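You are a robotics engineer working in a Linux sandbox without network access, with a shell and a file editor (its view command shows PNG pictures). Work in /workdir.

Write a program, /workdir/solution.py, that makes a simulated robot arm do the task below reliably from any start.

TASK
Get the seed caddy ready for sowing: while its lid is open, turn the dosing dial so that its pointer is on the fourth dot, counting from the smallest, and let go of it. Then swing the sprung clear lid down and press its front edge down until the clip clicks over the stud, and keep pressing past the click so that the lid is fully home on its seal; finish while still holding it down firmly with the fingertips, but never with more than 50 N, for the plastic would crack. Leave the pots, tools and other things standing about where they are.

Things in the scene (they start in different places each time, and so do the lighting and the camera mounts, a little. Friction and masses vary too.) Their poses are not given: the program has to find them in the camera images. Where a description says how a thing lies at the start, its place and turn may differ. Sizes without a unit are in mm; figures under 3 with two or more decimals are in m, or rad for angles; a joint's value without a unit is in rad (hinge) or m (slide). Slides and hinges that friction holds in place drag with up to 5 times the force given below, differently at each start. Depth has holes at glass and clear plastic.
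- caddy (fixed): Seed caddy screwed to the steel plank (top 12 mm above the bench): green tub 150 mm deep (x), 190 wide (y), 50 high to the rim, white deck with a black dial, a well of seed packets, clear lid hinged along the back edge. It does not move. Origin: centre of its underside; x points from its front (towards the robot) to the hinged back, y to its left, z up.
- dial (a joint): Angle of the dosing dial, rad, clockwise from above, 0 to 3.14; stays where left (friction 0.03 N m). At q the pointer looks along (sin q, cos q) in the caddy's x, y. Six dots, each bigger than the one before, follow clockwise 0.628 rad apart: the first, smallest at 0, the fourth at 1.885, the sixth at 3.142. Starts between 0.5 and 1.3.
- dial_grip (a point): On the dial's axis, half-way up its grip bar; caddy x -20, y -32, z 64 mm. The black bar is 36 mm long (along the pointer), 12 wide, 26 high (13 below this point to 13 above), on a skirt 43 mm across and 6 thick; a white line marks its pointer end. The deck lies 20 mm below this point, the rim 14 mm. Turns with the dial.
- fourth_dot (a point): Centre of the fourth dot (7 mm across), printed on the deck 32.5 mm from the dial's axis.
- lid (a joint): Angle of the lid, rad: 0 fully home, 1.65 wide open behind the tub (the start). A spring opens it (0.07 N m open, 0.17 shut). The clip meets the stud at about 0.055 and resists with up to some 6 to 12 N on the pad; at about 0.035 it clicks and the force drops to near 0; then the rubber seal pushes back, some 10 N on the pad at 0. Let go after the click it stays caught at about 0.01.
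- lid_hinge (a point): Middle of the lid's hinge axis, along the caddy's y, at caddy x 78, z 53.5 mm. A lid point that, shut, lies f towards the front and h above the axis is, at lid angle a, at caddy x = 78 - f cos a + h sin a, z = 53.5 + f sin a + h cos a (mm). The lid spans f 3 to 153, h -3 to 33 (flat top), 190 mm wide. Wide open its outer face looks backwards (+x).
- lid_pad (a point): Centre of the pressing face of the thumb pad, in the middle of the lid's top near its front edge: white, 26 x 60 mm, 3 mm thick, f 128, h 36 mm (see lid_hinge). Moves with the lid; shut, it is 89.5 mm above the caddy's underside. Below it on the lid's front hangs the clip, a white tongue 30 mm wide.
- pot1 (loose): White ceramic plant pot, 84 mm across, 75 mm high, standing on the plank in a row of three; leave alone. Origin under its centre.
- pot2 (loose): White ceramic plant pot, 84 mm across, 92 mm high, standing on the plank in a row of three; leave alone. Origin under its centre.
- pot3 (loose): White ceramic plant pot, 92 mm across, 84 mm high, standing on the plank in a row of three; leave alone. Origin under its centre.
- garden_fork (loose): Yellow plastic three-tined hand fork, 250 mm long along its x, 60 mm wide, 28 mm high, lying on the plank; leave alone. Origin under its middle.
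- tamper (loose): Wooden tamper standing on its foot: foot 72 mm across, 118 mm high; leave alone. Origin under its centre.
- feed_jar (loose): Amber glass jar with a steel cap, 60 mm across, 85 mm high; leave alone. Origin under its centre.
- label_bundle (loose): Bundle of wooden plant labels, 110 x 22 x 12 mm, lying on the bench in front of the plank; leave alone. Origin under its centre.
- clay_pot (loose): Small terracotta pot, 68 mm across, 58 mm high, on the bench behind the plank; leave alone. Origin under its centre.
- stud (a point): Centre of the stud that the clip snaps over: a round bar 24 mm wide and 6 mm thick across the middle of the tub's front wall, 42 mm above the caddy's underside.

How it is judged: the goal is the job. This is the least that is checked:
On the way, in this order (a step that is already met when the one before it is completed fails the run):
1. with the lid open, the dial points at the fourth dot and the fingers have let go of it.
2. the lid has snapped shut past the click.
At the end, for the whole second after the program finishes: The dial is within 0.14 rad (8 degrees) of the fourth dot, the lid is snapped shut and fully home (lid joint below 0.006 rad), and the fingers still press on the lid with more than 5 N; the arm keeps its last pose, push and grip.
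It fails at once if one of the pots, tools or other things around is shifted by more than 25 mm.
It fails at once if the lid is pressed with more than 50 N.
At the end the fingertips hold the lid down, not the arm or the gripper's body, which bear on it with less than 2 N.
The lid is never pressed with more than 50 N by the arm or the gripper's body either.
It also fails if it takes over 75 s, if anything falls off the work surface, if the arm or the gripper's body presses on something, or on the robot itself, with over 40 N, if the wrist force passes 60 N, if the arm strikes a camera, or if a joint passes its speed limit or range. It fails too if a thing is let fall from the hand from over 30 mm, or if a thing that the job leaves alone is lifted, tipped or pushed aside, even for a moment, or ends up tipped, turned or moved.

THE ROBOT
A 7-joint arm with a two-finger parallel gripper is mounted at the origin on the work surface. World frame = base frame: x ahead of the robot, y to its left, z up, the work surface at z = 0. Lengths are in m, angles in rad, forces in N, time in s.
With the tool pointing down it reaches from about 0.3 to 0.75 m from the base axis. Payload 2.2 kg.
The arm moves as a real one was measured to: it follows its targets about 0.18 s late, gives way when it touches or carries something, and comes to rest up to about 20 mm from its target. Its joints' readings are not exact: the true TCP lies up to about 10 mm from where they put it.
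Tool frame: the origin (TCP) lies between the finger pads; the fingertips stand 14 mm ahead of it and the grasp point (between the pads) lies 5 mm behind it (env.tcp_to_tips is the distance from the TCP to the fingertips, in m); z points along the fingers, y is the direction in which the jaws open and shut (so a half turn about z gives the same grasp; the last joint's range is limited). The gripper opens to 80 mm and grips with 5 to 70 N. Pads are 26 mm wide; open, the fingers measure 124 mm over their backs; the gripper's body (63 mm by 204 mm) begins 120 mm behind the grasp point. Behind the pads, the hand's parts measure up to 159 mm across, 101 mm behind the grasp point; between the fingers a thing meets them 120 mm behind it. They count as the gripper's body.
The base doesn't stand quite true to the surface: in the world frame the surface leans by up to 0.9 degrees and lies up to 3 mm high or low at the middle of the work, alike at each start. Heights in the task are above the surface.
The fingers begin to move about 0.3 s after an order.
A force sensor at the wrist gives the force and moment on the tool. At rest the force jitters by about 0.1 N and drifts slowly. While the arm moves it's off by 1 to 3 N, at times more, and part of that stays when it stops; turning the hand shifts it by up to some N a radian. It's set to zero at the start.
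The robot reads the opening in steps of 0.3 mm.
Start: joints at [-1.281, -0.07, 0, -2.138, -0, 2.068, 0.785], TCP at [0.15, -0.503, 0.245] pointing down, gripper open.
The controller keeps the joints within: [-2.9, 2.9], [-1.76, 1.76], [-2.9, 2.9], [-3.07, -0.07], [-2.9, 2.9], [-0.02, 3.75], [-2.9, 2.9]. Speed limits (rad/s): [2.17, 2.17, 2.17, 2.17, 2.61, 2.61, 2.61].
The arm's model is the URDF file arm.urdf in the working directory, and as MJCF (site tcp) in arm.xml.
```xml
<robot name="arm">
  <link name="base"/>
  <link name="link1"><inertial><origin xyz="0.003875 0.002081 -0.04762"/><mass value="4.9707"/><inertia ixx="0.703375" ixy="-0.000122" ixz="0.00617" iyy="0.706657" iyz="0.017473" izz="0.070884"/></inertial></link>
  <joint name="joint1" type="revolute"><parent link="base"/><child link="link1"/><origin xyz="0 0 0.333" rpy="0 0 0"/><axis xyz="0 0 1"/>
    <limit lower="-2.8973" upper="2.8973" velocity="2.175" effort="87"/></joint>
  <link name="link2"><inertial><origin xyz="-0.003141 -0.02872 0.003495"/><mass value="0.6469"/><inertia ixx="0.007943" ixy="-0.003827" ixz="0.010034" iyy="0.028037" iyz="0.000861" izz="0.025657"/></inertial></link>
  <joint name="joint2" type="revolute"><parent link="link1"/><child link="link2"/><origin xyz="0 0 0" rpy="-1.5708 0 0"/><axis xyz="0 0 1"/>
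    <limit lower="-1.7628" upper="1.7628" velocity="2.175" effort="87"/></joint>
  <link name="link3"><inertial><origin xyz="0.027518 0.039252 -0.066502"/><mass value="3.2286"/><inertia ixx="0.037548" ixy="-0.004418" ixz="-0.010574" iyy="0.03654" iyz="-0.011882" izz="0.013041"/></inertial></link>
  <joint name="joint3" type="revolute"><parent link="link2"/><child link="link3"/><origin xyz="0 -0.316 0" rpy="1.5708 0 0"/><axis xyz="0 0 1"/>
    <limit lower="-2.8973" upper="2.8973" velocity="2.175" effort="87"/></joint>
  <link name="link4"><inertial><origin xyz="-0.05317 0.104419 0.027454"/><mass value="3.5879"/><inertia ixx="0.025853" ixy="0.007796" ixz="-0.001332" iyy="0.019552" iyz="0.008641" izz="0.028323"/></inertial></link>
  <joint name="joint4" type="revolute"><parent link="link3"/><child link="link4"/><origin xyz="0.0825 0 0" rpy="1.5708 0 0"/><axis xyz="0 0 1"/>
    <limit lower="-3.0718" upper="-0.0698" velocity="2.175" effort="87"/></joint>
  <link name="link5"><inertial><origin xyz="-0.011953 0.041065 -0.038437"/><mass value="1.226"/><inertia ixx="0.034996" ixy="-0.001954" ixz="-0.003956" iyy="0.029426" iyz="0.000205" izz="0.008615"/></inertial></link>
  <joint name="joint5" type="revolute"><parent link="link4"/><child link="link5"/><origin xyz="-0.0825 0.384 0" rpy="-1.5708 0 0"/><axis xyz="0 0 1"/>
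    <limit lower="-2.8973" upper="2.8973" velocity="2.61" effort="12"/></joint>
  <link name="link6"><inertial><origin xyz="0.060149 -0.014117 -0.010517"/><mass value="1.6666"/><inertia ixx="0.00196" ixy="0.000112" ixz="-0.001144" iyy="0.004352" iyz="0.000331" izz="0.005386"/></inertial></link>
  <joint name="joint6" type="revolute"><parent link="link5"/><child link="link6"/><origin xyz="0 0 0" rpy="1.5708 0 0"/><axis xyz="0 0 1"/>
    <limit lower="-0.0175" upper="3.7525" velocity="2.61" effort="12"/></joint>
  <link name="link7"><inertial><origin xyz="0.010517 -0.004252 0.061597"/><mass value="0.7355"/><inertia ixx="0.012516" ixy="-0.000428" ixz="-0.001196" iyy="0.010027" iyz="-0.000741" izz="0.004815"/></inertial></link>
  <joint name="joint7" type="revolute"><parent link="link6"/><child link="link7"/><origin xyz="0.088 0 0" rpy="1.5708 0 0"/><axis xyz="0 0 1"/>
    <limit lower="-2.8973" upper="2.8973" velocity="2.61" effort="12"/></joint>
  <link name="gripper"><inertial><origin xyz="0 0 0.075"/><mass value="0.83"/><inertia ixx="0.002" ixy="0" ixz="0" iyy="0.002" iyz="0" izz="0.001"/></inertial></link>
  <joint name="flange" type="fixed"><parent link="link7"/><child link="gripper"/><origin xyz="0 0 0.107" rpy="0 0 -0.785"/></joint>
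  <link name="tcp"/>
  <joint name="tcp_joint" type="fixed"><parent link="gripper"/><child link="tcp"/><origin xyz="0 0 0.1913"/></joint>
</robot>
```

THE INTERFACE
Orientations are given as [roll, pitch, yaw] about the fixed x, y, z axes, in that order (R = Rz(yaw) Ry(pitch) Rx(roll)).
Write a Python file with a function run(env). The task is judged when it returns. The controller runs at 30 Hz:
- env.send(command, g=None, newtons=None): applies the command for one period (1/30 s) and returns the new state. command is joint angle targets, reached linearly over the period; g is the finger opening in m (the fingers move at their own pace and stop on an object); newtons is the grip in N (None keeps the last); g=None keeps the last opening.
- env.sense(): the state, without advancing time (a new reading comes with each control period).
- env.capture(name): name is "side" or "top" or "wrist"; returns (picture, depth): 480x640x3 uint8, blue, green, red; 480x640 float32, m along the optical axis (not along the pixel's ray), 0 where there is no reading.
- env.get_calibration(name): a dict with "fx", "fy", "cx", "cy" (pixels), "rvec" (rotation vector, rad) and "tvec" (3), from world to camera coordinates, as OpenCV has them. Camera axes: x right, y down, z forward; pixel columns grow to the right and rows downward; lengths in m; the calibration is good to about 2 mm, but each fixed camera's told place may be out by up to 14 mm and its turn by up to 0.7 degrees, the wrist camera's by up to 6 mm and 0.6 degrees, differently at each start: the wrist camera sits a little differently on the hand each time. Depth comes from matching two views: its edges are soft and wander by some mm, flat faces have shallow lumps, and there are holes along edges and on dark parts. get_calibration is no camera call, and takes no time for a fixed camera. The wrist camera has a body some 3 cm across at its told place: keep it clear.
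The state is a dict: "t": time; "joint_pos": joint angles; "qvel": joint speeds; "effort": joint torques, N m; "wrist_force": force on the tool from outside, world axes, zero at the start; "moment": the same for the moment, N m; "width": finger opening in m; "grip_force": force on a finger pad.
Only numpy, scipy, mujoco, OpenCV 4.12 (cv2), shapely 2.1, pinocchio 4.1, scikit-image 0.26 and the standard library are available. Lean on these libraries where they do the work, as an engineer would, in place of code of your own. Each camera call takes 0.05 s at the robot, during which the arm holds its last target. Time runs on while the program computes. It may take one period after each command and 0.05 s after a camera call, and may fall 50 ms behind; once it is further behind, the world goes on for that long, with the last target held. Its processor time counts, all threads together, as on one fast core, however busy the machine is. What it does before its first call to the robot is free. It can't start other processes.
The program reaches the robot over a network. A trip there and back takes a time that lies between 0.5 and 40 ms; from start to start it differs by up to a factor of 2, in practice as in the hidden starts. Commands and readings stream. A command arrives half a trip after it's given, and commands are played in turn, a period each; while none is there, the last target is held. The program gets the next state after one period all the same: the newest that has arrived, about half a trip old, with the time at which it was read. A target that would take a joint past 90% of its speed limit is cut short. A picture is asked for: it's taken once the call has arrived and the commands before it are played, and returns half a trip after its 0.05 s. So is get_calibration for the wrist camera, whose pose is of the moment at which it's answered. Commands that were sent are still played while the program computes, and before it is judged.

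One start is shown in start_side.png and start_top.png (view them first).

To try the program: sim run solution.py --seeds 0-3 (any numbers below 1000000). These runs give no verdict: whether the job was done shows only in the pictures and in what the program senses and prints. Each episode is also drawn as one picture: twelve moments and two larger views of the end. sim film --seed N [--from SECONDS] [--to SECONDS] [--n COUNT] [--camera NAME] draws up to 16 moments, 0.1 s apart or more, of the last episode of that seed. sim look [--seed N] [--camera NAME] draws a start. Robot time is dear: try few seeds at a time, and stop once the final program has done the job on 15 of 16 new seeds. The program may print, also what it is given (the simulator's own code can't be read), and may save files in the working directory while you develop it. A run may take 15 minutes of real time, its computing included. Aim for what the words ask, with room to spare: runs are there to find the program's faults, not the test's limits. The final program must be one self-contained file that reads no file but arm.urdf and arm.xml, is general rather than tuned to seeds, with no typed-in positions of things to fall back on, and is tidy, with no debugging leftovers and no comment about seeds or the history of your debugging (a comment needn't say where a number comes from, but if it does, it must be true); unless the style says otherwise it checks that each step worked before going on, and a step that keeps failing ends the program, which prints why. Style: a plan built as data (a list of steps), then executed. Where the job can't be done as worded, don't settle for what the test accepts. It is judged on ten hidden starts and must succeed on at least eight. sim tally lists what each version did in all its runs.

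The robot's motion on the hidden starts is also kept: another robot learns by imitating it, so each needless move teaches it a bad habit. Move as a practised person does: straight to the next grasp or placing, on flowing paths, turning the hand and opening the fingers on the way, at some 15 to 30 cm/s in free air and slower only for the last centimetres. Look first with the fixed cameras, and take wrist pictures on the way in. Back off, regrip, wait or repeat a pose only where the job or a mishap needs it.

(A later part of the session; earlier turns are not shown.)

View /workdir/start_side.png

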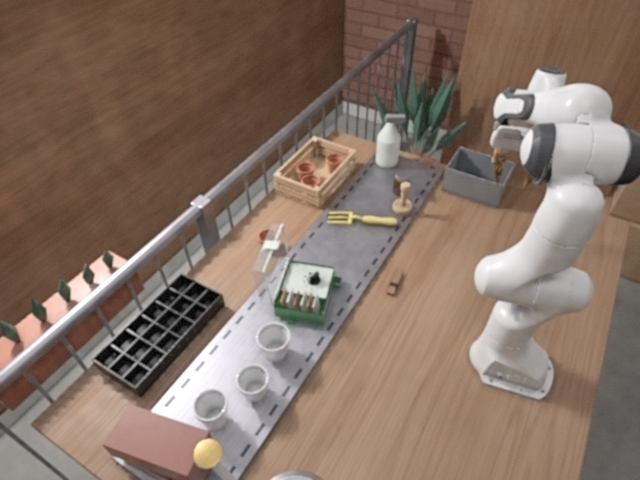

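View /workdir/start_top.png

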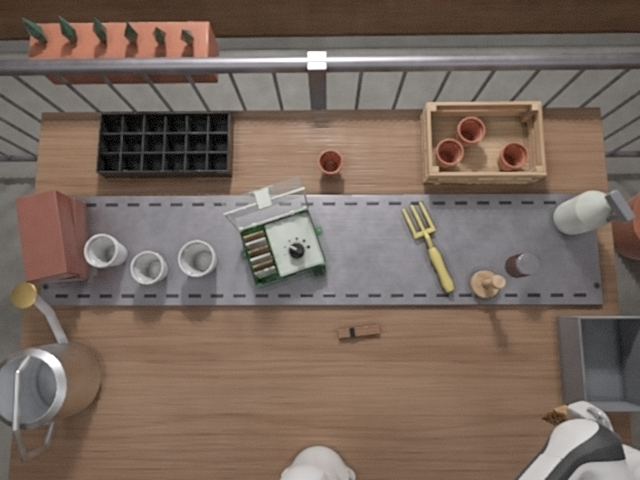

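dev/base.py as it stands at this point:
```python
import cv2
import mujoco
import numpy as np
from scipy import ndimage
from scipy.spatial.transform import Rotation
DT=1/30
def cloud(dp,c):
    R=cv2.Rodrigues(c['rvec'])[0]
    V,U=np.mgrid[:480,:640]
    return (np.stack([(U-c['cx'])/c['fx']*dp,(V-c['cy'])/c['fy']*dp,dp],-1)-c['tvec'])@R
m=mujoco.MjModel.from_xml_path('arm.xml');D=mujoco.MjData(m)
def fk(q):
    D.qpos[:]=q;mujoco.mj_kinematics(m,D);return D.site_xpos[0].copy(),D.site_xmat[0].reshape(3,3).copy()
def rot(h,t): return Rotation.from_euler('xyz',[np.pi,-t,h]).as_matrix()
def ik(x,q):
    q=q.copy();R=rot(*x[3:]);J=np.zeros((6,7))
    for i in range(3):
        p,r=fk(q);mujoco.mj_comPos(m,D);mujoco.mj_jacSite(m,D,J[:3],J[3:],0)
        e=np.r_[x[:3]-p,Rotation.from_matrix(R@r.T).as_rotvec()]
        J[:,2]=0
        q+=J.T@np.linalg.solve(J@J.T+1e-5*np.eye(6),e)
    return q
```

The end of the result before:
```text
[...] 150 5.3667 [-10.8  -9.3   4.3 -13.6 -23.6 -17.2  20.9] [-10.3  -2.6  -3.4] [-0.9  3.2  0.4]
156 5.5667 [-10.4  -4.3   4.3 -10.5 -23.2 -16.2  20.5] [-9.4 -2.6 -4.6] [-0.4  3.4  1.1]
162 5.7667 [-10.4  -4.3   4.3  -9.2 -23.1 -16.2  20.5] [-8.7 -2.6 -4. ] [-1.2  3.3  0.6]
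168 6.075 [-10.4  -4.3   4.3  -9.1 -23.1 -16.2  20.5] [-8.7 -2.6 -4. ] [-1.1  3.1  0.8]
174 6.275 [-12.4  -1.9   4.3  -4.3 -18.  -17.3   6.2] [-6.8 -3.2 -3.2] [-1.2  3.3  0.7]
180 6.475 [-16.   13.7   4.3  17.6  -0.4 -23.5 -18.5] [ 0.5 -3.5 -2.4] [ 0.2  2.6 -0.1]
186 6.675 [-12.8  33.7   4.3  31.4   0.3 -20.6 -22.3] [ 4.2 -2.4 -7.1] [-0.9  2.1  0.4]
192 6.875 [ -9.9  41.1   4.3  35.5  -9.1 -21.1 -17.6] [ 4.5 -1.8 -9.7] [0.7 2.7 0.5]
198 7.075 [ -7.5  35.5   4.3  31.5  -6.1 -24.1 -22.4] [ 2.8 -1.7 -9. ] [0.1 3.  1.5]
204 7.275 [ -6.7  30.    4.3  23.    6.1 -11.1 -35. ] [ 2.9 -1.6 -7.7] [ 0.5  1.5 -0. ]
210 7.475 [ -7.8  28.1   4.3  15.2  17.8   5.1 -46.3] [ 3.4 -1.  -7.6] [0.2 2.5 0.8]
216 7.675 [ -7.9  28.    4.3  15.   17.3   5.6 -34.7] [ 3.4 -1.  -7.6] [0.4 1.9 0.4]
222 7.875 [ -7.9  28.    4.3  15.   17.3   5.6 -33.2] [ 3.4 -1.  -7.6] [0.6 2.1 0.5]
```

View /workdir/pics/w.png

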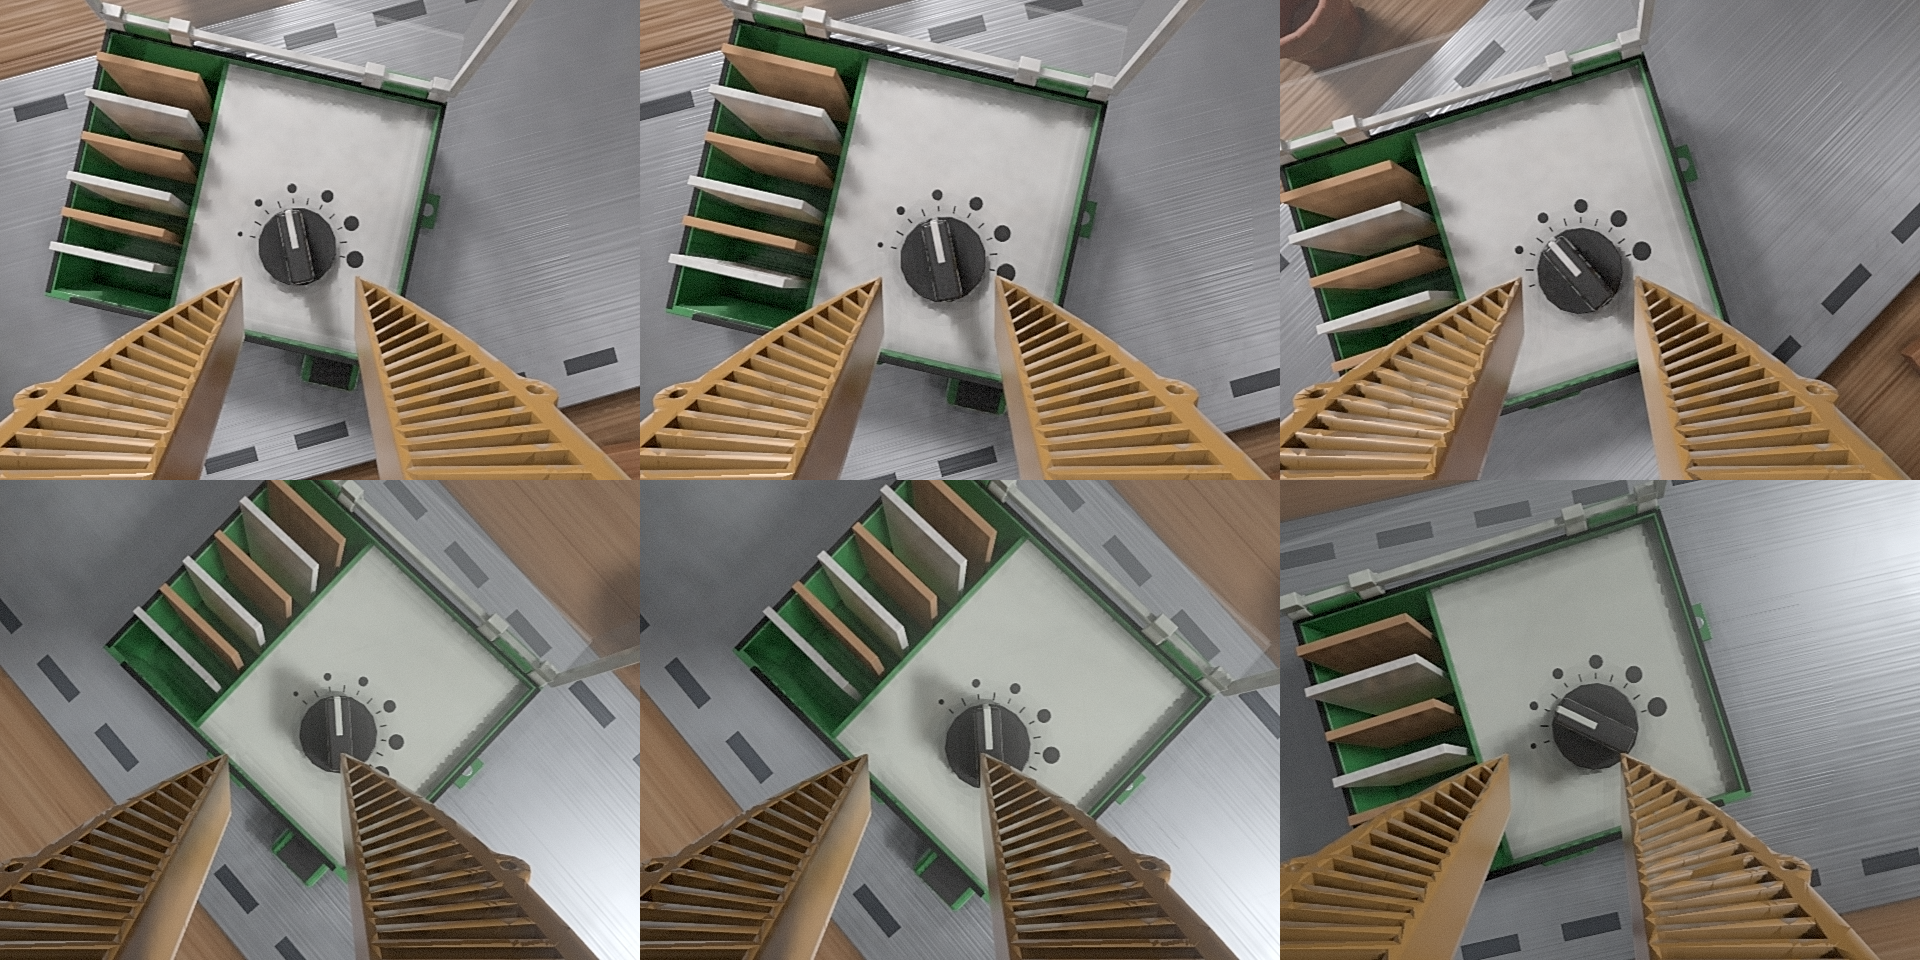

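```bash
cd /workdir; cat > dev/id.py <<'E'
from base import *
import pickle,glob
np.set_printoptions(suppress=True,linewidth=200,precision=2)
for lag in (0,1,2,3):
  A=[];B=[]
  for f in sorted(glob.glob('data/e*.pkl')):
    log,caps=pickle.load(open(f,'rb'))
    Q=np.array([l[0] for l in log]);V=np.array([l[1]['qvel'] for l in log])
    if lag==0: print(abs(np.diff(Q,axis=0)).max(0)*30,abs(V).max(0),abs(V).argmax(0)); print(V[40:60,6],V[40:60,4])
    for i in range(5,len(log)):
        s=log[i][1];q=s['joint_pos'];D.qpos[:]=q;D.qvel[:]=s['qvel'];mujoco.mj_forward(m,D)
        J=np.zeros((6,7));mujoco.mj_jacBody(m,D,J[:3],J[3:],m.nbody-1)
        e=Q[i-lag]-q;v=s['qvel']
        A.append(np.c_[np.diag(e),J[:3].T@J[:3]@e,J[3:].T@J[3:]@e,-np.diag(v),-J[:3].T@J[:3]@v,-J[3:].T@J[3:]@v,np.eye(7)]);B.append(s['effort']-D.qfrc_bias)
  A=np.vstack(A);B=np.hstack(B);x=np.linalg.lstsq(A,B)[0];print(lag,x,(A@x-B).std(),B.std())
E
python3 dev/id.py
```

View /workdir/pics/film_8_1.png

```text
[0.72 0.37 0.   0.45 0.27 0.31 0.83] [0.72 0.36 0.01 0.45 0.28 0.35 0.82] [ 55  82 147  34 183  69 189]
[0.19 0.2  0.21 0.22 0.23 0.24 0.25 0.27 0.29 0.3  0.31 0.32 0.33 0.33 0.34 0.34 0.34 0.35 0.35 0.35] [ 0.    0.    0.    0.    0.   -0.   -0.02 -0.03 -0.05 -0.06 -0.07 -0.08 -0.08 -0.09 -0.1  -0.1  -0.11 -0.11 -0.12 -0.12]
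[0.63 0.37 0.   0.44 1.07 0.42 2.19] [0.63 0.38 0.01 0.45 1.05 0.44 2.18] [ 55  82  23  33 195 184 194]
[-0.39 -0.39 -0.39 -0.4  -0.4  -0.41 -0.41 -0.41 -0.42 -0.42 -0.43 -0.43 -0.44 -0.45 -0.45 -0.46 -0.47 -0.48 -0.49 -0.49] [0.08 0.09 0.09 0.1  0.1  0.11 0.11 0.12 0.12 0.13 0.14 0.14 0.15 0.16 0.16 0.17 0.18 0.18 0.19 0.2 ]
0 [  4.76  24.19 -64.63  16.12  27.21  17.32   6.46 191.58   7.41   0.91   5.73 -29.85   3.18   4.48   2.41   0.85  34.61   1.74   0.59  -0.73  -0.05   0.4    0.03   0.22  -0.08] 0.2302519368582223 0.9787056587256265
1 [ 10.33  27.61 -42.98  20.25  31.    19.58   8.25 236.43  10.19   1.74   6.49 -29.01   4.18   4.31   2.46   1.02  35.83   2.     0.52  -0.56  -0.01   0.25   0.02   0.16  -0.1 ] 0.1828603526657725 0.9787056587256265
2 [ 14.43  30.85  -9.8   24.58  33.47  20.78   9.26 285.32  13.8    2.     7.04 -29.56   4.98   3.65   2.14   0.96  34.63   2.19   0.47  -0.37   0.07   0.08   0.     0.09  -0.11] 0.14413712704246437 0.9787056587256265
3 [ 11.53  33.59  33.16  27.94  34.64  21.15   9.15 327.1   16.93   1.23   7.18 -35.02   5.22   2.64   1.55   0.68  29.51   2.09   0.48  -0.2    0.2   -0.07  -0.01   0.02  -0.12] 0.14389941367130854 0.9787056587256265
```

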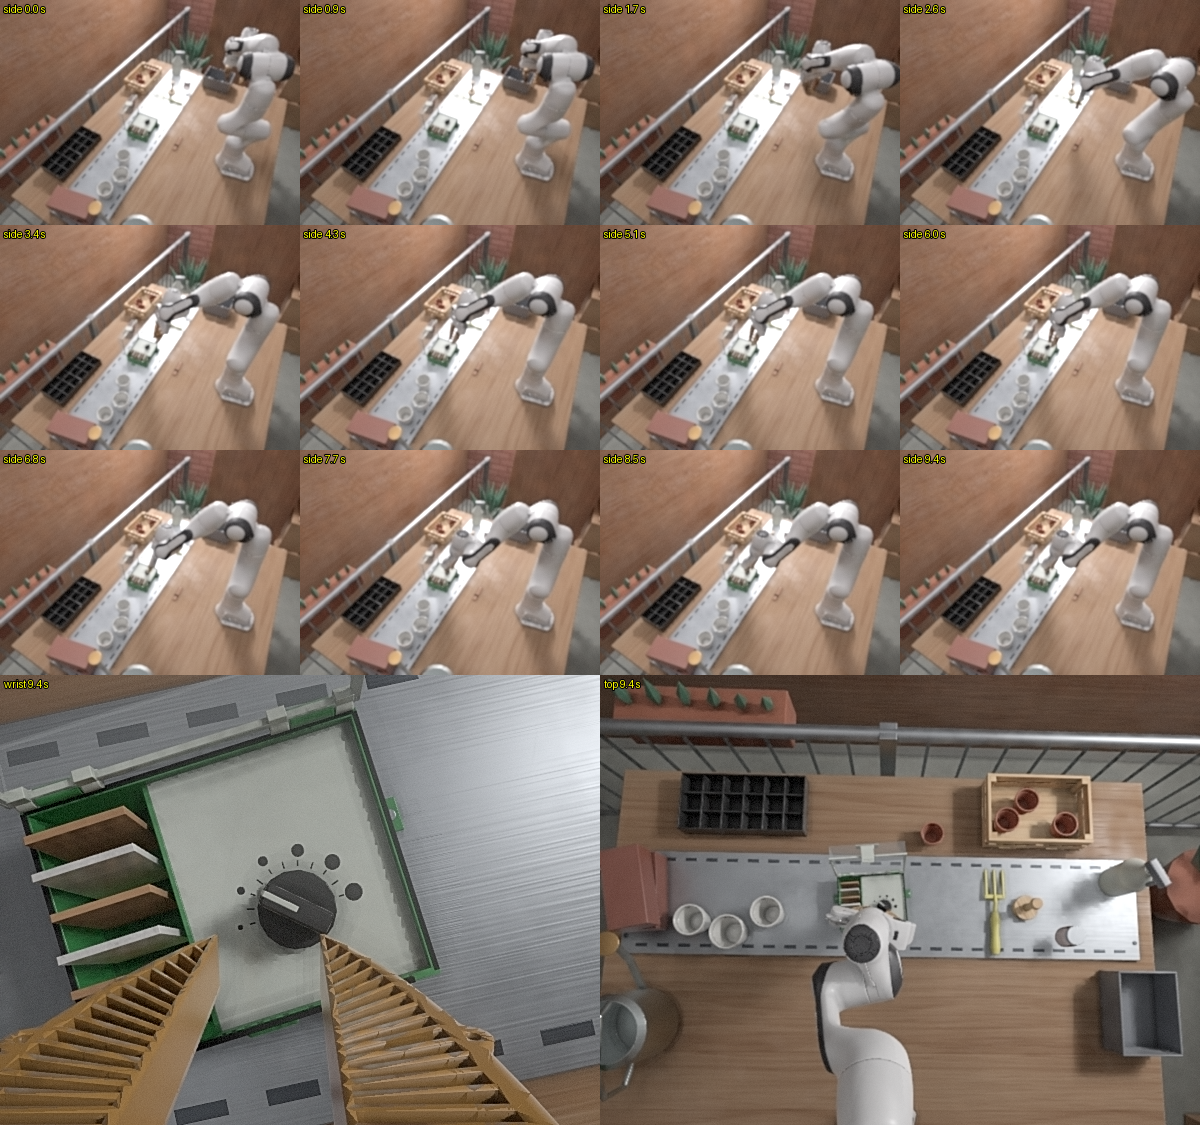

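```bash
cd /workdir; cat > dev/id2.py <<'E'
from base import *
import pickle,glob
np.set_printoptions(suppress=True,linewidth=200,precision=3)
T=[];V=[]
for f in sorted(glob.glob('data/e*.pkl')):
    log,caps=pickle.load(open(f,'rb'))
    v=np.array([l[1]['qvel'] for l in log]);a=np.gradient(v,axis=0)*30
    for (q,s),ai in zip(log,a):
        D.qpos[:]=s['joint_pos'];D.qvel[:]=s['qvel'];D.qacc[:]=ai;mujoco.mj_inverse(m,D);T.append(s['effort']-D.qfrc_inverse);V.append(s['qvel'])
    (im,dp),c=caps[0][1:3];P=cloud(dp,c)[dp>0];P=P[(P[:,2]>.25)&(P[:,0]>.6)&(abs(P[:,1])<.4)];print('rail',np.percentile(P,[0.2,50,99.8],axis=0))
T=np.array(T);V=np.array(V)
for j in range(7): print(j,[np.median(T[s*V[:,j]>.02,j]).round(2) for s in(1,-1) if (s*V[:,j]>.02).any()])
for f in sorted(glob.glob('data/g*.pkl')):
    d=pickle.load(open(f,'rb'));p,R=fk(d['s']['joint_pos']);(im,dp),c=d['wrist']
    k=np.ones((3,3));ok=(cv2.erode(dp,k)>0)&(cv2.dilate(dp,k)-cv2.erode(dp,k)<0.008)
    P=(cloud(dp,c)[ok]-p)@R*1000;P=P[(P[:,2]<30)&(P[:,2]>-30)]
    front=np.percentile(P[:,0],90);I=P[(P[:,0]<front-8)&(P[:,0]>front-18)]
    ys=[np.median(I[s*I[:,1]>0,1]) for s in(-1,1)]
    print(np.round([front,np.percentile(P[:,0],.5),*ys,np.mean(ys),*np.percentile(P[:,2],[99,99.8,100])],1))
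E
python3 dev/id2.py
```

```text
Traceback (most recent call last):
  File "/workdir/dev/id2.py", line 10, in <module>
    (im,dp),c=caps[0][1:3];P=cloud(dp,c)[dp>0];P=P[(P[:,2]>.25)&(P[:,0]>.6)&(abs(P[:,1])<.4)];print('rail',np.percentile(P,[0.2,50,99.8],axis=0))
                                                                                                           ~~~~~~~~~~~~~^^^^^^^^^^^^^^^^^^^^^^^^
IndexError: index -1 is out of bounds for axis 0 with size 0
```

```bash
cd /workdir; sed -i 's/(P\[:,2\]>.25)&(P\[:,0\]>.6)/(P[:,2]>.12)\&(P[:,0]>.8)/' dev/id2.py; python3 dev/id2.py
```

```text
rail [[ 1.037 -0.398  0.12 ]
 [ 1.055  0.004  0.134]
 [ 1.152  0.398  0.154]]
rail [[ 1.024 -0.394  0.12 ]
 [ 1.048  0.069  0.123]
 [ 1.135  0.399  0.142]]
0 [np.float64(1.15)]
1 [np.float64(-0.71), np.float64(-2.64)]
2 []
3 [np.float64(1.52), np.float64(-0.18)]
4 [np.float64(0.81), np.float64(-0.58)]
5 [np.float64(0.93), np.float64(-0.48)]
6 [np.float64(0.44), np.float64(-0.48)]
[ 10.  -13.2 -43.5  36.7  -3.4   5.7   7.    9.2]
[  7.9 -14.6 -38.5  41.4   1.4   7.7   9.   10.4]
[ 12.5 -10.5 -39.1  40.7   0.8   4.3   5.3   6.6]
[  9.2 -13.8 -37.5  42.5   2.5   4.1   5.4   7.1]
[ 16.8  -6.2 -37.8  42.1   2.1   8.7   9.8  11.7]
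[ 13.4  -9.9 -39.5  40.6   0.6  11.2  12.4  15.4]
```

```bash
cd /workdir; cat > solution.py <<'E'
"""Set the seed caddy's dial to the fourth dot, swing the lid shut and hold it home.

The job is the list PLAN at the end of the file. A hand pose is (x, y, z, heading, lean): the
TCP, the compass angle of the tool's x axis, and how far the wrist leans back from that heading.
"""
from collections import deque, namedtuple
from itertools import permutations

import cv2
import mujoco
import numpy as np
from scipy import ndimage
from scipy.interpolate import PchipInterpolator
from scipy.spatial.transform import Rotation

DT = 1 / 30

# The caddy, in its own frame (m, rad).
PLANK_Z = 0.012
DECK_Z = 0.044
DIAL_AXIS = np.array([-0.020, -0.032])
BAR_TOP_Z = 0.077
BAR_WIDTH = 0.012
DOT_ANGLES = np.arange(6) * np.pi / 5
DOTS = 0.0325 * (np.sin(DOT_ANGLES) + 1j * np.cos(DOT_ANGLES))  # x + iy from the dial's axis
DOT_SIZES = 0.007 + 0.0013 * (np.arange(6) - 3)
DIAL_GOAL = DOT_ANGLES[3]
HINGE_X, HINGE_Z = 0.078, 0.0535
LID_OPEN = 1.65
LID_LENGTH, LID_BOTTOM, LID_TOP = 0.153, -0.003, 0.033
PAD_F, PAD_H = 0.128, 0.036

# How the hand works on it.
FINGER_HALF_WIDTH = 0.012
LEAN = 0.27  # keeps the gripper's body off the open lid and lengthens the reach behind it
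GRASP_Z = 0.074
VIEW_DISTANCE = 0.085
OPENING = 0.042
GRIP_FORCE = 35.0
DIAL_AIM, DIAL_TOLERANCE = 0.04, 0.07
LID_AJAR = 0.10  # the swing ends here, just before the clip meets the stud
HOLD_FORCE = 22.0
BUMP_FORCE = 20.0
FORCE_LIMIT = 38.0

# The arm's servo, roughly: springs and dampers at the joints and at the flange, and friction.
JOINT_STIFFNESS = np.array([40, 30, 50, 25, 35, 25, 10.0])
JOINT_DAMPING = np.array([4, 6, 5, 5, 3, 2, 1.0])
FLANGE_STIFFNESS = np.array([400, 400, 400, 15, 15, 15.0])
FLANGE_DAMPING = np.array([35, 35, 35, 2, 2, 2.0])
JOINT_FRICTION = np.array([1.0, 0.9, 0.9, 0.8, 0.6, 0.6, 0.4])
SERVO_DELAY = 3  # periods
TRIM_RATE = 2.5  # 1/s

# Which parts of the pose error (x, y, z and the three turns) are integrated away.
FREE = np.ones(6)
GRIPPING = np.array([0, 0, 0, 1, 1, 1.0])
PRESSING = np.array([1, 1, 0, 1, 1, 1.0])


class StepFailed(Exception):
    """A step did not have the effect it should have had."""


def require(condition, reason):
    if not condition:
        raise StepFailed(reason)


# ---------------------------------------------------------------- geometry

def hand_rotation(heading, lean):
    return Rotation.from_euler("xyz", [np.pi, -lean, heading]).as_matrix()


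def lid_point(f, h, angle):
    """Caddy coordinates of a point on the lid's middle line."""
    c, s = np.cos(angle), np.sin(angle)
    return np.array([HINGE_X - f * c + h * s, 0, HINGE_Z + f * s + h * c])


class Caddy:
    """The caddy's frame in the world, and the hand poses that are defined in it."""

    def __init__(self, dial_foot, yaw, dial_angle):
        self.dial_foot = dial_foot  # where the dial's axis meets the deck
        self.yaw = yaw
        self.dial_angle = dial_angle
        self.rotation = Rotation.from_euler("z", yaw).as_matrix()

    def to_world(self, points):
        return (points - np.r_[DIAL_AXIS, DECK_Z]) @ self.rotation.T + self.dial_foot

    def pose(self, point, heading=0.0, lean=LEAN):
        return np.r_[self.to_world(point), self.yaw + heading, lean]

    def dial_pose(self, back=0.0):
        """Jaws astride the dial's bar, drawn `back` along the fingers."""
        pose = self.pose(np.r_[DIAL_AXIS, GRASP_Z], np.pi / 2 - self.dial_angle)
        pose[:3] -= back * hand_rotation(*pose[3:])[:, 2]
        return pose

    def lid_pose(self, angle, tcp_to_tips):
        """Fingertips on the thumb pad at this lid angle; the hand rights itself as the lid shuts."""
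        share = angle / LID_OPEN
        lean = LEAN * share
        f = PAD_F + FINGER_HALF_WIDTH * (1 - share)
        # While the lid leans back, the fingers' sides meet its upper edge before the tips touch.
        h = max(PAD_H, LID_TOP + (LID_LENGTH - f) * np.tan(max(angle + lean - np.pi / 2, 0)))
        near_corner = hand_rotation(0, lean) @ [-FINGER_HALF_WIDTH, 0, tcp_to_tips]
        return self.pose(lid_point(f, h, angle) - near_corner, 0, lean)


# ---------------------------------------------------------------- seeing

class View:
    """A picture and its depth, with the camera's pose (camera to world)."""

    def __init__(self, shot, lens, rotation, position):
        self.grey = cv2.cvtColor(shot[0], cv2.COLOR_BGR2GRAY)
        self.depth = shot[1]
        self.focal = np.array([lens["fx"], lens["fy"]])
        self.centre = np.array([lens["cx"], lens["cy"]])
        self.rotation, self.position = rotation, position

    def cloud(self, mask=True, stride=1):
        rows, cols = np.nonzero(((self.depth > 0) & mask)[::stride, ::stride])
        rows, cols = rows * stride, cols * stride
        rays = np.c_[(np.c_[cols, rows] - self.centre) / self.focal, np.ones(len(rows))]
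        return (rays * self.depth[rows, cols, None]) @ self.rotation.T + self.position

    def sample(self, image, points):
        """The image's values at a grid of world points."""
        local = (points - self.position) @ self.rotation
        pixels = local[..., :2] / local[..., 2:] * self.focal + self.centre
        return cv2.remap(image, pixels.astype(np.float32), None, cv2.INTER_LINEAR)

    def level_patch(self, xy, z):
        """Brightness at a grid of points x + iy on the level plane at height z."""
        points = np.stack([xy.real, xy.imag, np.full(xy.shape, z)], axis=-1)
        return self.sample(self.grey, points).astype(np.float32)


def camera_pose(calibration):
    rotation = Rotation.from_rotvec(np.ravel(calibration["rvec"])).as_matrix().T
    return rotation, -rotation @ np.ravel(calibration["tvec"])


def find_caddy(view):
    """Rough caddy pose from above: a rim at the open lid's height, with a dial in front of it."""
    rim = lid_point(LID_LENGTH, LID_BOTTOM, LID_OPEN)
    points = view.cloud()
    points = points[np.hypot(points[:, 0], points[:, 1]) < 0.95]
    high = points[abs(points[:, 2] - PLANK_Z - rim[2]) < 0.03]
    cells = tuple(((high[:, :2] + 1) / 0.01).astype(int).T)
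    occupied = np.zeros((200, 200), bool)
    occupied[cells] = True
    labels = ndimage.label(ndimage.binary_dilation(occupied), np.ones((3, 3)))[0][cells]
    for label in np.flatnonzero(np.bincount(labels) > 80):
        group = high[labels == label]
        clip = np.median(group, axis=0)
        arms = group[(abs(group[:, 2] - clip[2]) < 0.012)
                     & (np.linalg.norm(group - clip, axis=1) > 0.045)]
        if len(arms) < 20:
            continue
        line = cv2.fitLine(np.float32(arms[:, :2] * 1000), cv2.DIST_HUBER, 0, 0.01, 0.01).ravel()
        back = np.array([line[1], -line[0]])
        back *= np.sign(back @ clip[:2])
        left = np.array([-back[1], back[0]])
        if not 0.14 < np.ptp(arms[:, :2] @ left) < 0.24:
            continue
        dial = (back * (line[2:] @ back / 1000 - rim[0] + DIAL_AXIS[0])
                + left * (clip[:2] @ left + DIAL_AXIS[1]))
        near = points[np.linalg.norm(points[:, :2] - dial, axis=1) < 0.04]
        if len(near) < 100:
            continue
        deck_z = np.median(near[:, 2])
        bar = near[near[:, 2] > deck_z + 0.018, :2]
        if abs(clip[2] - deck_z - (rim[2] - DECK_Z)) > 0.02 or len(bar) < 10:
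            continue
        along = np.linalg.svd(bar - bar.mean(axis=0))[2][0]
        angle = np.arctan2(along @ back, along @ left) % np.pi
        return Caddy(np.r_[bar.mean(axis=0), PLANK_Z + DECK_Z], np.arctan2(back[1], back[0]), angle)
    raise StepFailed("no caddy with an open lid in the top picture")


def mount_error(view, tcp_to_tips):
    """How far from their true place the open fingers appear in a view posed in the tool frame."""
    kernel = np.ones((3, 3), np.uint8)
    nearest, farthest = cv2.erode(view.depth, kernel), cv2.dilate(view.depth, kernel)
    points = view.cloud((farthest - nearest < 0.008) & (farthest < 0.25))
    tips = points[abs(points[:, 2]) < 0.03]
    require(len(tips) > 500, "the fingers are not in the wrist picture")
    front = np.percentile(tips[:, 0], 90)
    pads = tips[abs(tips[:, 0] - front + FINGER_HALF_WIDTH) < 0.005, 1]
    error = np.array([front - FINGER_HALF_WIDTH,
                      (np.median(pads[pads < 0]) + np.median(pads[pads > 0])) / 2,
                      # The last few millimetres are too thin to give depth.
                      np.percentile(tips[:, 2], 99.8) + 0.004 - tcp_to_tips])
    require(np.linalg.norm(error) < 0.015, "the fingers look misplaced in the wrist picture")
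    return error


def find_spots(view, foot):
    """Places (x + iy) and sizes of the small dark round spots on the deck around `foot`."""
    pixel = 0.0005
    span = np.arange(-0.08, 0.08, pixel)
    grid = (foot[0] + span) + 1j * (foot[1] + span[:, None])
    patch = view.level_patch(grid, foot[2])
    paper = cv2.morphologyEx(cv2.medianBlur(patch, 5), cv2.MORPH_CLOSE, np.ones((25, 25)))
    dark = cv2.morphologyEx(np.uint8(patch < 0.65 * paper), cv2.MORPH_OPEN, np.ones((3, 3)))
    _, _, stats, centres = cv2.connectedComponentsWithStats(dark)
    sizes = 2 * np.sqrt(stats[:, cv2.CC_STAT_AREA] / np.pi)
    extent = stats[:, [cv2.CC_STAT_WIDTH, cv2.CC_STAT_HEIGHT]].max(axis=1)
    keep = (sizes > 4) & (sizes < 23) & (extent < sizes + 2)
    return grid[0, 0] + pixel * (centres[keep] @ [1, 1j]), pixel * sizes[keep]


def fit_scale(spots, sizes, yaw_guess):
    """The dial's axis (x + iy) and the caddy's yaw that lay the printed dots on the spots."""
    best_score, best = 0, None
    for a, b in permutations(spots, 2):
        if abs(abs(b - a) - abs(DOTS[1] - DOTS[0])) > 0.002:
            continue
        for first, second in zip(DOTS, DOTS[1:]):
            turn = (b - a) / (second - first)
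            if abs(np.angle(turn * np.exp(-1j * yaw_guess))) > 0.25:
                continue
            gaps = abs((a + turn * (DOTS - first))[:, None] - spots)
            matches = np.nonzero((gaps < 0.003) & (abs(DOT_SIZES[:, None] - sizes) < 0.0015))
            if len(matches[0]) > best_score:
                best_score, best = len(matches[0]), matches
    require(best_score >= 3, "the dial's dots are not in the wrist picture")
    model, seen = DOTS[best[0]], spots[best[1]]
    turn = np.vdot(model - model.mean(), seen - seen.mean()) / np.sum(abs(model - model.mean()) ** 2)
    return seen.mean() - turn * model.mean(), np.angle(turn)


def pointer_direction(view, axis, z):
    """World angle of the white line on top of the dial's bar."""
    along = np.linspace(0.004, 0.014, 21)
    turns = np.exp(1j * np.radians(np.arange(0, 360, 2)))
    left, middle, right = (view.level_patch(axis + turns[:, None] * (along + 1j * side), z)
                           for side in (0.0035, 0, -0.0035))
    contrast = np.mean(middle - np.maximum(left, right), axis=1)
    require(contrast.max() > 12, "the dial's pointer is not in the wrist picture")
    turn = turns[contrast.argmax()]
    across = np.linspace(-0.0035, 0.0035, 29)
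    strip = view.level_patch(axis + turn * (along[:, None] + 1j * across), z)
    half = (strip.min(axis=1) + strip.max(axis=1))[:, None] / 2
    weights = np.maximum(strip - half, 1e-6)
    slope = np.polyfit(along, weights @ across / weights.sum(axis=1), 1)[0]
    return np.angle(turn) + np.arctan(slope)


def read_dial(view, guess):
    """The caddy's pose and the dial's angle from a wrist picture."""
    points = view.cloud(stride=3)
    offsets = points - guess.to_world(np.r_[0.01, DIAL_AXIS[1], DECK_Z])
    deck = points[(np.hypot(offsets[:, 0], offsets[:, 1]) < 0.045) & (abs(offsets[:, 2]) < 0.025)]
    require(len(deck) > 200, "the deck is not in the wrist picture")
    deck_z = np.percentile(deck[:, 2], 40)
    axis, yaw = fit_scale(*find_spots(view, np.r_[guess.dial_foot[:2], deck_z]), guess.yaw)
    pointer = pointer_direction(view, axis, deck_z + BAR_TOP_Z - DECK_Z)
    angle = np.pi / 2 - np.angle(np.exp(1j * (pointer - yaw)))
    return Caddy(np.array([axis.real, axis.imag, deck_z]), yaw, angle)


def deck_covered(view, caddy):
    """Whether the clear lid, which gives no depth, lies over the back of the deck."""
    x, y = np.meshgrid(np.linspace(0.01, 0.05, 15), np.linspace(-0.07, -0.02, 15))
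    points = caddy.to_world(np.stack([x, y, np.full(x.shape, DECK_Z)], axis=-1))
    return np.mean(view.sample(view.depth, points) == 0) > 0.5


# ---------------------------------------------------------------- moving

def timed_path(poses, speeds, acceleration=0.6):
    """One pose per period along a smooth curve through `poses`, from rest to rest.

    speeds[i] limits the leg that ends at poses[i + 1]; a radian counts as 0.15 m.
    """
    poses = np.array(poses)
    legs = np.linalg.norm(np.diff(poses, axis=0) * [1, 1, 1, 0.15, 0.15], axis=1)
    knots = np.r_[0, np.cumsum(legs + 1e-6)]
    places, step = np.linspace(0, knots[-1], 300, retstep=True)
    limits = np.array(speeds)[np.searchsorted(knots[1:-1], places)]
    limits[[0, -1]] = 0
    speed = np.sqrt(np.min(limits ** 2 + 2 * acceleration * abs(places - places[:, None]), axis=1))
    times = np.r_[0, np.cumsum(2 * step / (speed[1:] + speed[:-1]))]
    ticks = np.arange(-2 * DT, times[-1] + 4 * DT, DT)
    path = PchipInterpolator(knots, poses)(np.interp(ticks, times, places))
    return ndimage.gaussian_filter1d(path, 1.5, axis=0, mode="nearest", radius=3)


class Arm:
    """Follows hand poses, making up for the servo's lag, friction and sag."""

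    def __init__(self, env):
        self.model = mujoco.MjModel.from_xml_path("arm.xml")
        self.data = mujoco.MjData(self.model)
        self.env = env
        self.state = env.sense()
        self.joints = np.array(self.state["joint_pos"])
        self.pose = self.measured_pose()
        self.recent = deque([self.pose] * SERVO_DELAY, maxlen=SERVO_DELAY)
        self.trim = np.zeros(6)
        self.forces = deque([self.state["wrist_force"]], maxlen=3)

    def kinematics(self, joints):
        self.data.qpos[:] = joints
        mujoco.mj_kinematics(self.model, self.data)
        mujoco.mj_comPos(self.model, self.data)
        tcp = self.data.site("tcp")
        return tcp.xmat.reshape(3, 3).copy(), tcp.xpos.copy()

    def jacobians(self, joints):
        """Of the TCP and of the flange."""
        self.kinematics(joints)
        tcp, flange = np.zeros((2, 6, 7))
        mujoco.mj_jacSite(self.model, self.data, tcp[:3], tcp[3:], self.model.site("tcp").id)
        mujoco.mj_jacBody(self.model, self.data, flange[:3], flange[3:], self.model.body("gripper").id)
        return tcp, flange

    def pose_error(self, pose, joints):
        rotation, position = self.kinematics(joints)
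        turn = Rotation.from_matrix(hand_rotation(*pose[3:]) @ rotation.T)
        return np.r_[pose[:3] - position, turn.as_rotvec()]

    def measured_pose(self):
        rotation, position = self.kinematics(self.state["joint_pos"])
        return np.r_[position, np.arctan2(rotation[1, 0], rotation[0, 0]), np.arcsin(rotation[2, 0])]

    def force(self):
        return np.mean(self.forces, axis=0)

    def solve(self, pose):
        """Joint angles for a pose close to the last one."""
        joints = self.joints
        low, high = self.model.jnt_range.T
        for _ in range(2):
            jacobian = self.jacobians(joints)[0] * [1, 1, 0.4, 1, 1, 1, 1]  # keeps the elbow up
            change = jacobian.T @ np.linalg.solve(jacobian @ jacobian.T + 1e-4 * np.eye(6),
                                                  self.pose_error(pose, joints))
            change[2] *= 0.4
            joints = np.clip(joints + change, low + 0.1, high - 0.1)
        return joints

    def step(self, pose, opening=None, trimmed=FREE, push=0.0):
        """One period towards `pose`, with the target offset so as to push down with `push` N."""
        error = self.pose_error(self.recent[0], self.state["joint_pos"])
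        limit = np.repeat([0.03, 0.15], 3)
        self.trim = np.clip(self.trim + TRIM_RATE * DT * trimmed * error, -limit, limit)
        joints = self.solve(pose)
        rates = (joints - self.joints) / DT
        tcp, flange = self.jacobians(joints)
        stiffness = np.diag(JOINT_STIFFNESS) + flange.T * FLANGE_STIFFNESS @ flange
        damping = np.diag(JOINT_DAMPING) + flange.T * FLANGE_DAMPING @ flange
        torques = damping @ rates + JOINT_FRICTION * np.tanh(rates / 0.03) - push * tcp[2]
        target = joints + np.linalg.solve(stiffness, torques) + np.linalg.pinv(tcp) @ self.trim
        self.state = self.env.send(target, opening, GRIP_FORCE)
        self.joints, self.pose = joints, pose
        self.recent.append(pose)
        self.forces.append(self.state["wrist_force"])

    def move(self, legs, opening=None, trimmed=FREE):
        """Flow through the (pose, speed) legs; gives up on running into something."""
        poses, speeds = zip(*legs)
        path = timed_path([self.pose, *poses], speeds)
        rest = self.force()
        for pose in [*path, *[path[-1]] * SERVO_DELAY]:
            self.step(pose, opening, trimmed)
            bump = np.linalg.norm(self.force() - rest)
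            require(bump < BUMP_FORCE, f"the hand met {bump:.0f} N on its way")

    def set_fingers(self, opening):
        """Order an opening and wait until the fingers reach it or stop on something."""
        widths = [self.state["width"]] * 3
        for _ in range(60):
            self.step(self.pose, opening, GRIPPING)
            widths.append(self.state["width"])
            stopped = abs(widths[-1] - widths[0]) > 0.002 and np.ptp(widths[-3:]) < 0.0004
            if stopped or abs(widths[-1] - opening) < 0.004:
                return


# ---------------------------------------------------------------- the job

class Job:
    """The steps of the plan and what they know about the scene."""

    def __init__(self, env):
        self.env = env
        self.arm = Arm(env)
        self.caddy = None
        self.lens = None
        self.mount = None  # the wrist camera's pose in the tool frame

    def wrist_view(self):
        shot = self.env.capture("wrist")
        state = self.env.sense()
        rotation, position = self.arm.kinematics(state["joint_pos"] - 0.05 * state["qvel"])
        return View(shot, self.lens, rotation @ self.mount[0], position + rotation @ self.mount[1])

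    def dial_error(self):
        self.caddy = read_dial(self.wrist_view(), self.caddy)
        return DIAL_GOAL - self.caddy.dial_angle

    def locate_caddy(self):
        calibration = self.env.get_calibration("top")
        self.caddy = find_caddy(View(self.env.capture("top"), calibration, *camera_pose(calibration)))

    def calibrate_wrist_camera(self):
        self.lens = self.env.get_calibration("wrist")
        hand, tcp = self.arm.kinematics(self.env.sense()["joint_pos"])
        rotation, position = camera_pose(self.lens)
        view = View(self.env.capture("wrist"), self.lens, hand.T @ rotation, hand.T @ (position - tcp))
        self.mount = view.rotation, view.position - mount_error(view, self.env.tcp_to_tips)

    def approach_dial(self):
        start, goal = self.arm.pose, self.caddy.dial_pose(VIEW_DISTANCE)
        legs = [(goal, 0.25)]
        if np.linalg.norm(goal[:2] - start[:2]) > 0.2:
            over = start + 0.75 * (goal - start)
            over[2] = max(goal[2] + 0.05, over[2])
            legs.insert(0, (over, 0.3))
        self.arm.move(legs, OPENING)
        self.dial_error()

    def grip_dial(self):
        self.arm.move([(self.caddy.dial_pose(0.03), 0.15), (self.caddy.dial_pose(), 0.07)])
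        self.arm.set_fingers(0.0)
        width = self.arm.state["width"]
        require(abs(width - BAR_WIDTH) < 0.005, f"the fingers stopped at {width * 1000:.0f} mm")

    def turn_dial(self):
        error = DIAL_GOAL - self.caddy.dial_angle
        for _ in range(3):
            self.arm.move([(self.arm.pose - [0, 0, 0, error, 0], 0.12)], trimmed=GRIPPING)
            error = self.dial_error()
            if abs(error) < DIAL_AIM or abs(error) > 0.35:
                break
        require(abs(error) < DIAL_TOLERANCE, f"the pointer stays {error:.2f} rad from the dot")

    def release_dial(self):
        self.arm.set_fingers(OPENING)
        require(self.arm.state["width"] > 2 * BAR_WIDTH, "the fingers did not open")
        error = self.dial_error()
        require(abs(error) < DIAL_TOLERANCE, f"the pointer came to rest {error:.2f} rad from the dot")

    def let_go(self):
        self.arm.set_fingers(OPENING)

    def swing_lid(self):
        """Over the lid's upper edge, down behind it and round the hinge, in one movement."""
        caddy = self.caddy
        arc = [caddy.lid_pose(angle, self.env.tcp_to_tips)
               for angle in np.linspace(LID_OPEN, LID_AJAR, 14)]
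        near = lid_point(LID_LENGTH, LID_BOTTOM, LID_OPEN)
        far = lid_point(LID_LENGTH, LID_TOP, LID_OPEN)
        self.arm.move([(self.arm.pose + [0, 0, 0.04, 0, 0], 0.15),
                       (caddy.pose(near + [-0.065, -0.015, 0.005], -0.1), 0.25),
                       (caddy.pose(near + [-0.015, -0.004, 0.043]), 0.25),
                       (caddy.pose(far + [0.012, 0, 0.043]), 0.2),
                       (caddy.pose(far + [0.034, 0, 0.015]), 0.15),
                       *[(pose, 0.12) for pose in arc[:2]],
                       *[(pose, 0.18) for pose in arc[2:-1]],
                       (arc[-1], 0.08)], opening=0.0, opening_after=0.03)
        require(deck_covered(self.wrist_view(), caddy), "the lid did not come down with the fingers")

    def press_lid(self):
        """Lean on the pad ever harder, through the click, up to the holding force."""
        arm = self.arm
        rest = arm.force()[2]
        home_z = self.caddy.lid_pose(0.0, self.env.tcp_to_tips)[2]
        push, steady = 0.0, 0
        for _ in range(round(8 / DT)):
            force = arm.force()[2] - rest
            push += DT * np.clip(3 * (HOLD_FORCE - force), -40, 14)
            arm.step(arm.pose, trimmed=PRESSING, push=push)
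            gap = arm.measured_pose()[2] - home_z
            require(gap > -0.02, "the lid is not under the fingertips")
            steady = steady + 1 if abs(force - HOLD_FORCE) < 2 else 0
            if steady == 8:
                break
        else:
            raise StepFailed(f"the force on the lid did not settle ({force:.0f} N)")


Step = namedtuple("Step", "name action recovery")

# A step that fails is tried again after its recovery actions, ATTEMPTS times in all.
ATTEMPTS = 3
REAPPROACH = (Job.let_go, Job.approach_dial)
PLAN = [
    Step("find the caddy", Job.locate_caddy, ()),
    Step("calibrate the wrist camera on the fingers", Job.calibrate_wrist_camera, ()),
    Step("approach the dial and read it", Job.approach_dial, ()),
    Step("grip the dial", Job.grip_dial, REAPPROACH),
    Step("turn the dial to the fourth dot", Job.turn_dial, (*REAPPROACH, Job.grip_dial)),
    Step("let go of the dial", Job.release_dial, (*REAPPROACH, Job.grip_dial, Job.turn_dial)),
    Step("swing the lid down", Job.swing_lid, ()),
    Step("press the lid home and hold it", Job.press_lid, ()),
]


def carry_out(job, step):
    for attempt in range(ATTEMPTS):
        try:
            for action in step.recovery if attempt else ():
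                action(job)
            step.action(job)
            return True
        except StepFailed as reason:
            print(f"Could not {step.name}: {reason}")
    return False


def run(env):
    cv2.setNumThreads(1)
    job = Job(env)
    for step in PLAN:
        if not carry_out(job, step):
            print(f"Stopping: failed {ATTEMPTS} times to {step.name}")
            return
E
python3 - <<'E'
s=open('/workdir/solution.py').read()
s=s.replace('''    def move(self, legs, opening=None, trimmed=FREE):
        """Flow through the (pose, speed) legs; gives up on running into something."""''','''    def move(self, legs, opening=None, opening_after=0.0, trimmed=FREE):
        """Flow through the (pose, speed) legs; gives up on running into something.

        The fingers get their order once the hand is `opening_after` from where it set out.
        """''')
s=s.replace('''            self.step(pose, opening, trimmed)
            bump''','''            away = np.linalg.norm(pose[:3] - path[0, :3]) >= opening_after
            self.step(pose, opening if away else None, trimmed)
            bump''')
open('/workdir/solution.py','w').write(s)
E
cat > dev/tail.py <<'E'

import pickle
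_run=run;_co=carry_out;_rd=read_dial;_st=Arm.step;_wv=Job.wrist_view
L=dict(log=[],views=[],name=None)
def read_dial(v,g):
    c=_rd(v,g);print('  read',(c.dial_foot*1000).round(1),round(c.yaw,3),'dial',round(c.dial_angle,3));return c
def carry_out(job,step):
    L['name']=step.action.__name__;r=_co(job,step);L['job']=job;print(L['name'],job.arm.state['t'],job.arm.force().round(1),job.arm.state['width']);return r
def _step(self,pose,opening=None,trimmed=FREE,push=0.0):
    _st(self,pose,opening,trimmed,push);L['log'].append((L['name'],pose,self.measured_pose(),self.state,push,self.trim.copy()))
def _view(self):
    v=_wv(self);L['views'].append(dict(v.__dict__));return v
Arm.step=_step;Job.wrist_view=_view
def run(env):
    L['log'].clear();L['views'].clear()
    _run(env);job=L['job']
    end=[env.capture('wrist')];F=[]
    for i in range(12): env.capture('top');F.append(env.sense()['wrist_force'][2])
    k=int(abs(env.get_calibration('top')['tvec'][0])*1e6)
    print('id',k,'Fz after',np.round([min(F),max(F)],1),'gap',((job.arm.measured_pose()-job.caddy.lid_pose(0,.014))*1000).round(1))
    pickle.dump((L['log'],L['views'],end,job.caddy.__dict__),open('data/r%d.pkl'%k,'wb'))
E
cat solution.py dev/tail.py > dev/t.py; sim run dev/t.py --seeds 1
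```

```text
seed 1: ran (32.82 s, 0.07 s of it while the program computed)
  peaks (forces smoothed over 0.04 s; joint_speed as a share of its limit): {'wrist_N': 6.51, 'joint_speed': 0.54}
  printed:
    locate_caddy 0.0 [0. 0. 0.] 0.08058
    calibrate_wrist_camera 0.0 [0. 0. 0.] 0.08058
      read [ 5.729e+02 -3.000e-01  5.930e+01] 0.095 dial 0.743
    approach_dial 3.5083 [-1.   3.7  0.3] 0.042027999999999996
    grip_dial 5.6917 [-1.2  4.8 -2.8] 0.009796
      read [573.4   2.5  59.9] 0.096 dial 1.826
      read [573.4   2.5  59.8] 0.096 dial 1.823
      read [573.6   2.7  59.9] 0.087 dial 1.962
    Could not turn the dial to the fourth dot: the pointer stays -0.08 rad from the dot
      read [572.5   1.7  59.9] 0.095 dial 2.0
    Could not turn the dial to the fourth dot: the dial's pointer is not in the wrist picture
      read [572.6   1.7  60. ] 0.094 dial 1.875
      read [573.4   2.5  59.8] 0.098 dial 1.661
      read [573.4   2.6  59.9] 0.095 dial 1.936
      read [573.3   2.6  59.8] 0.096 dial 1.843
    turn_dial 19.5083 [ 1.5  1.5 -0.8] 0.009796
      read [573.5   2.5  59.9] 0.097 dial 2.05
    Could not let go of the dial: the pointer came to rest -0.17 rad from the dot
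      read [573.2   1.9  60.2] 0.096 dial 2.053
    Could not let go of the dial: the dial's pointer is not in the wrist picture
      read [572.9   1.8  59.9] 0.097 dial 1.877
      read [573.4   2.6  59.7] 0.096 dial 1.708
      read [573.5   2.6  59.9] 0.094 dial 1.994
      read [573.4   2.5  59.8] 0.097 dial 1.771
    Could not let go of the dial: the pointer stays 0.11 rad from the dot
    release_dial 30.3417 [ 1.1  1.7 -0.6] 0.009796
    Stopping: failed 3 times to let go of the dial
    id 35133 Fz after [-0.7 -0.4] gap [  35.9  -29.7  -30.4 -366.5  262.6]
seed 1 drawn, picture: /workdir/pics/film_9_1.png
1 run
```

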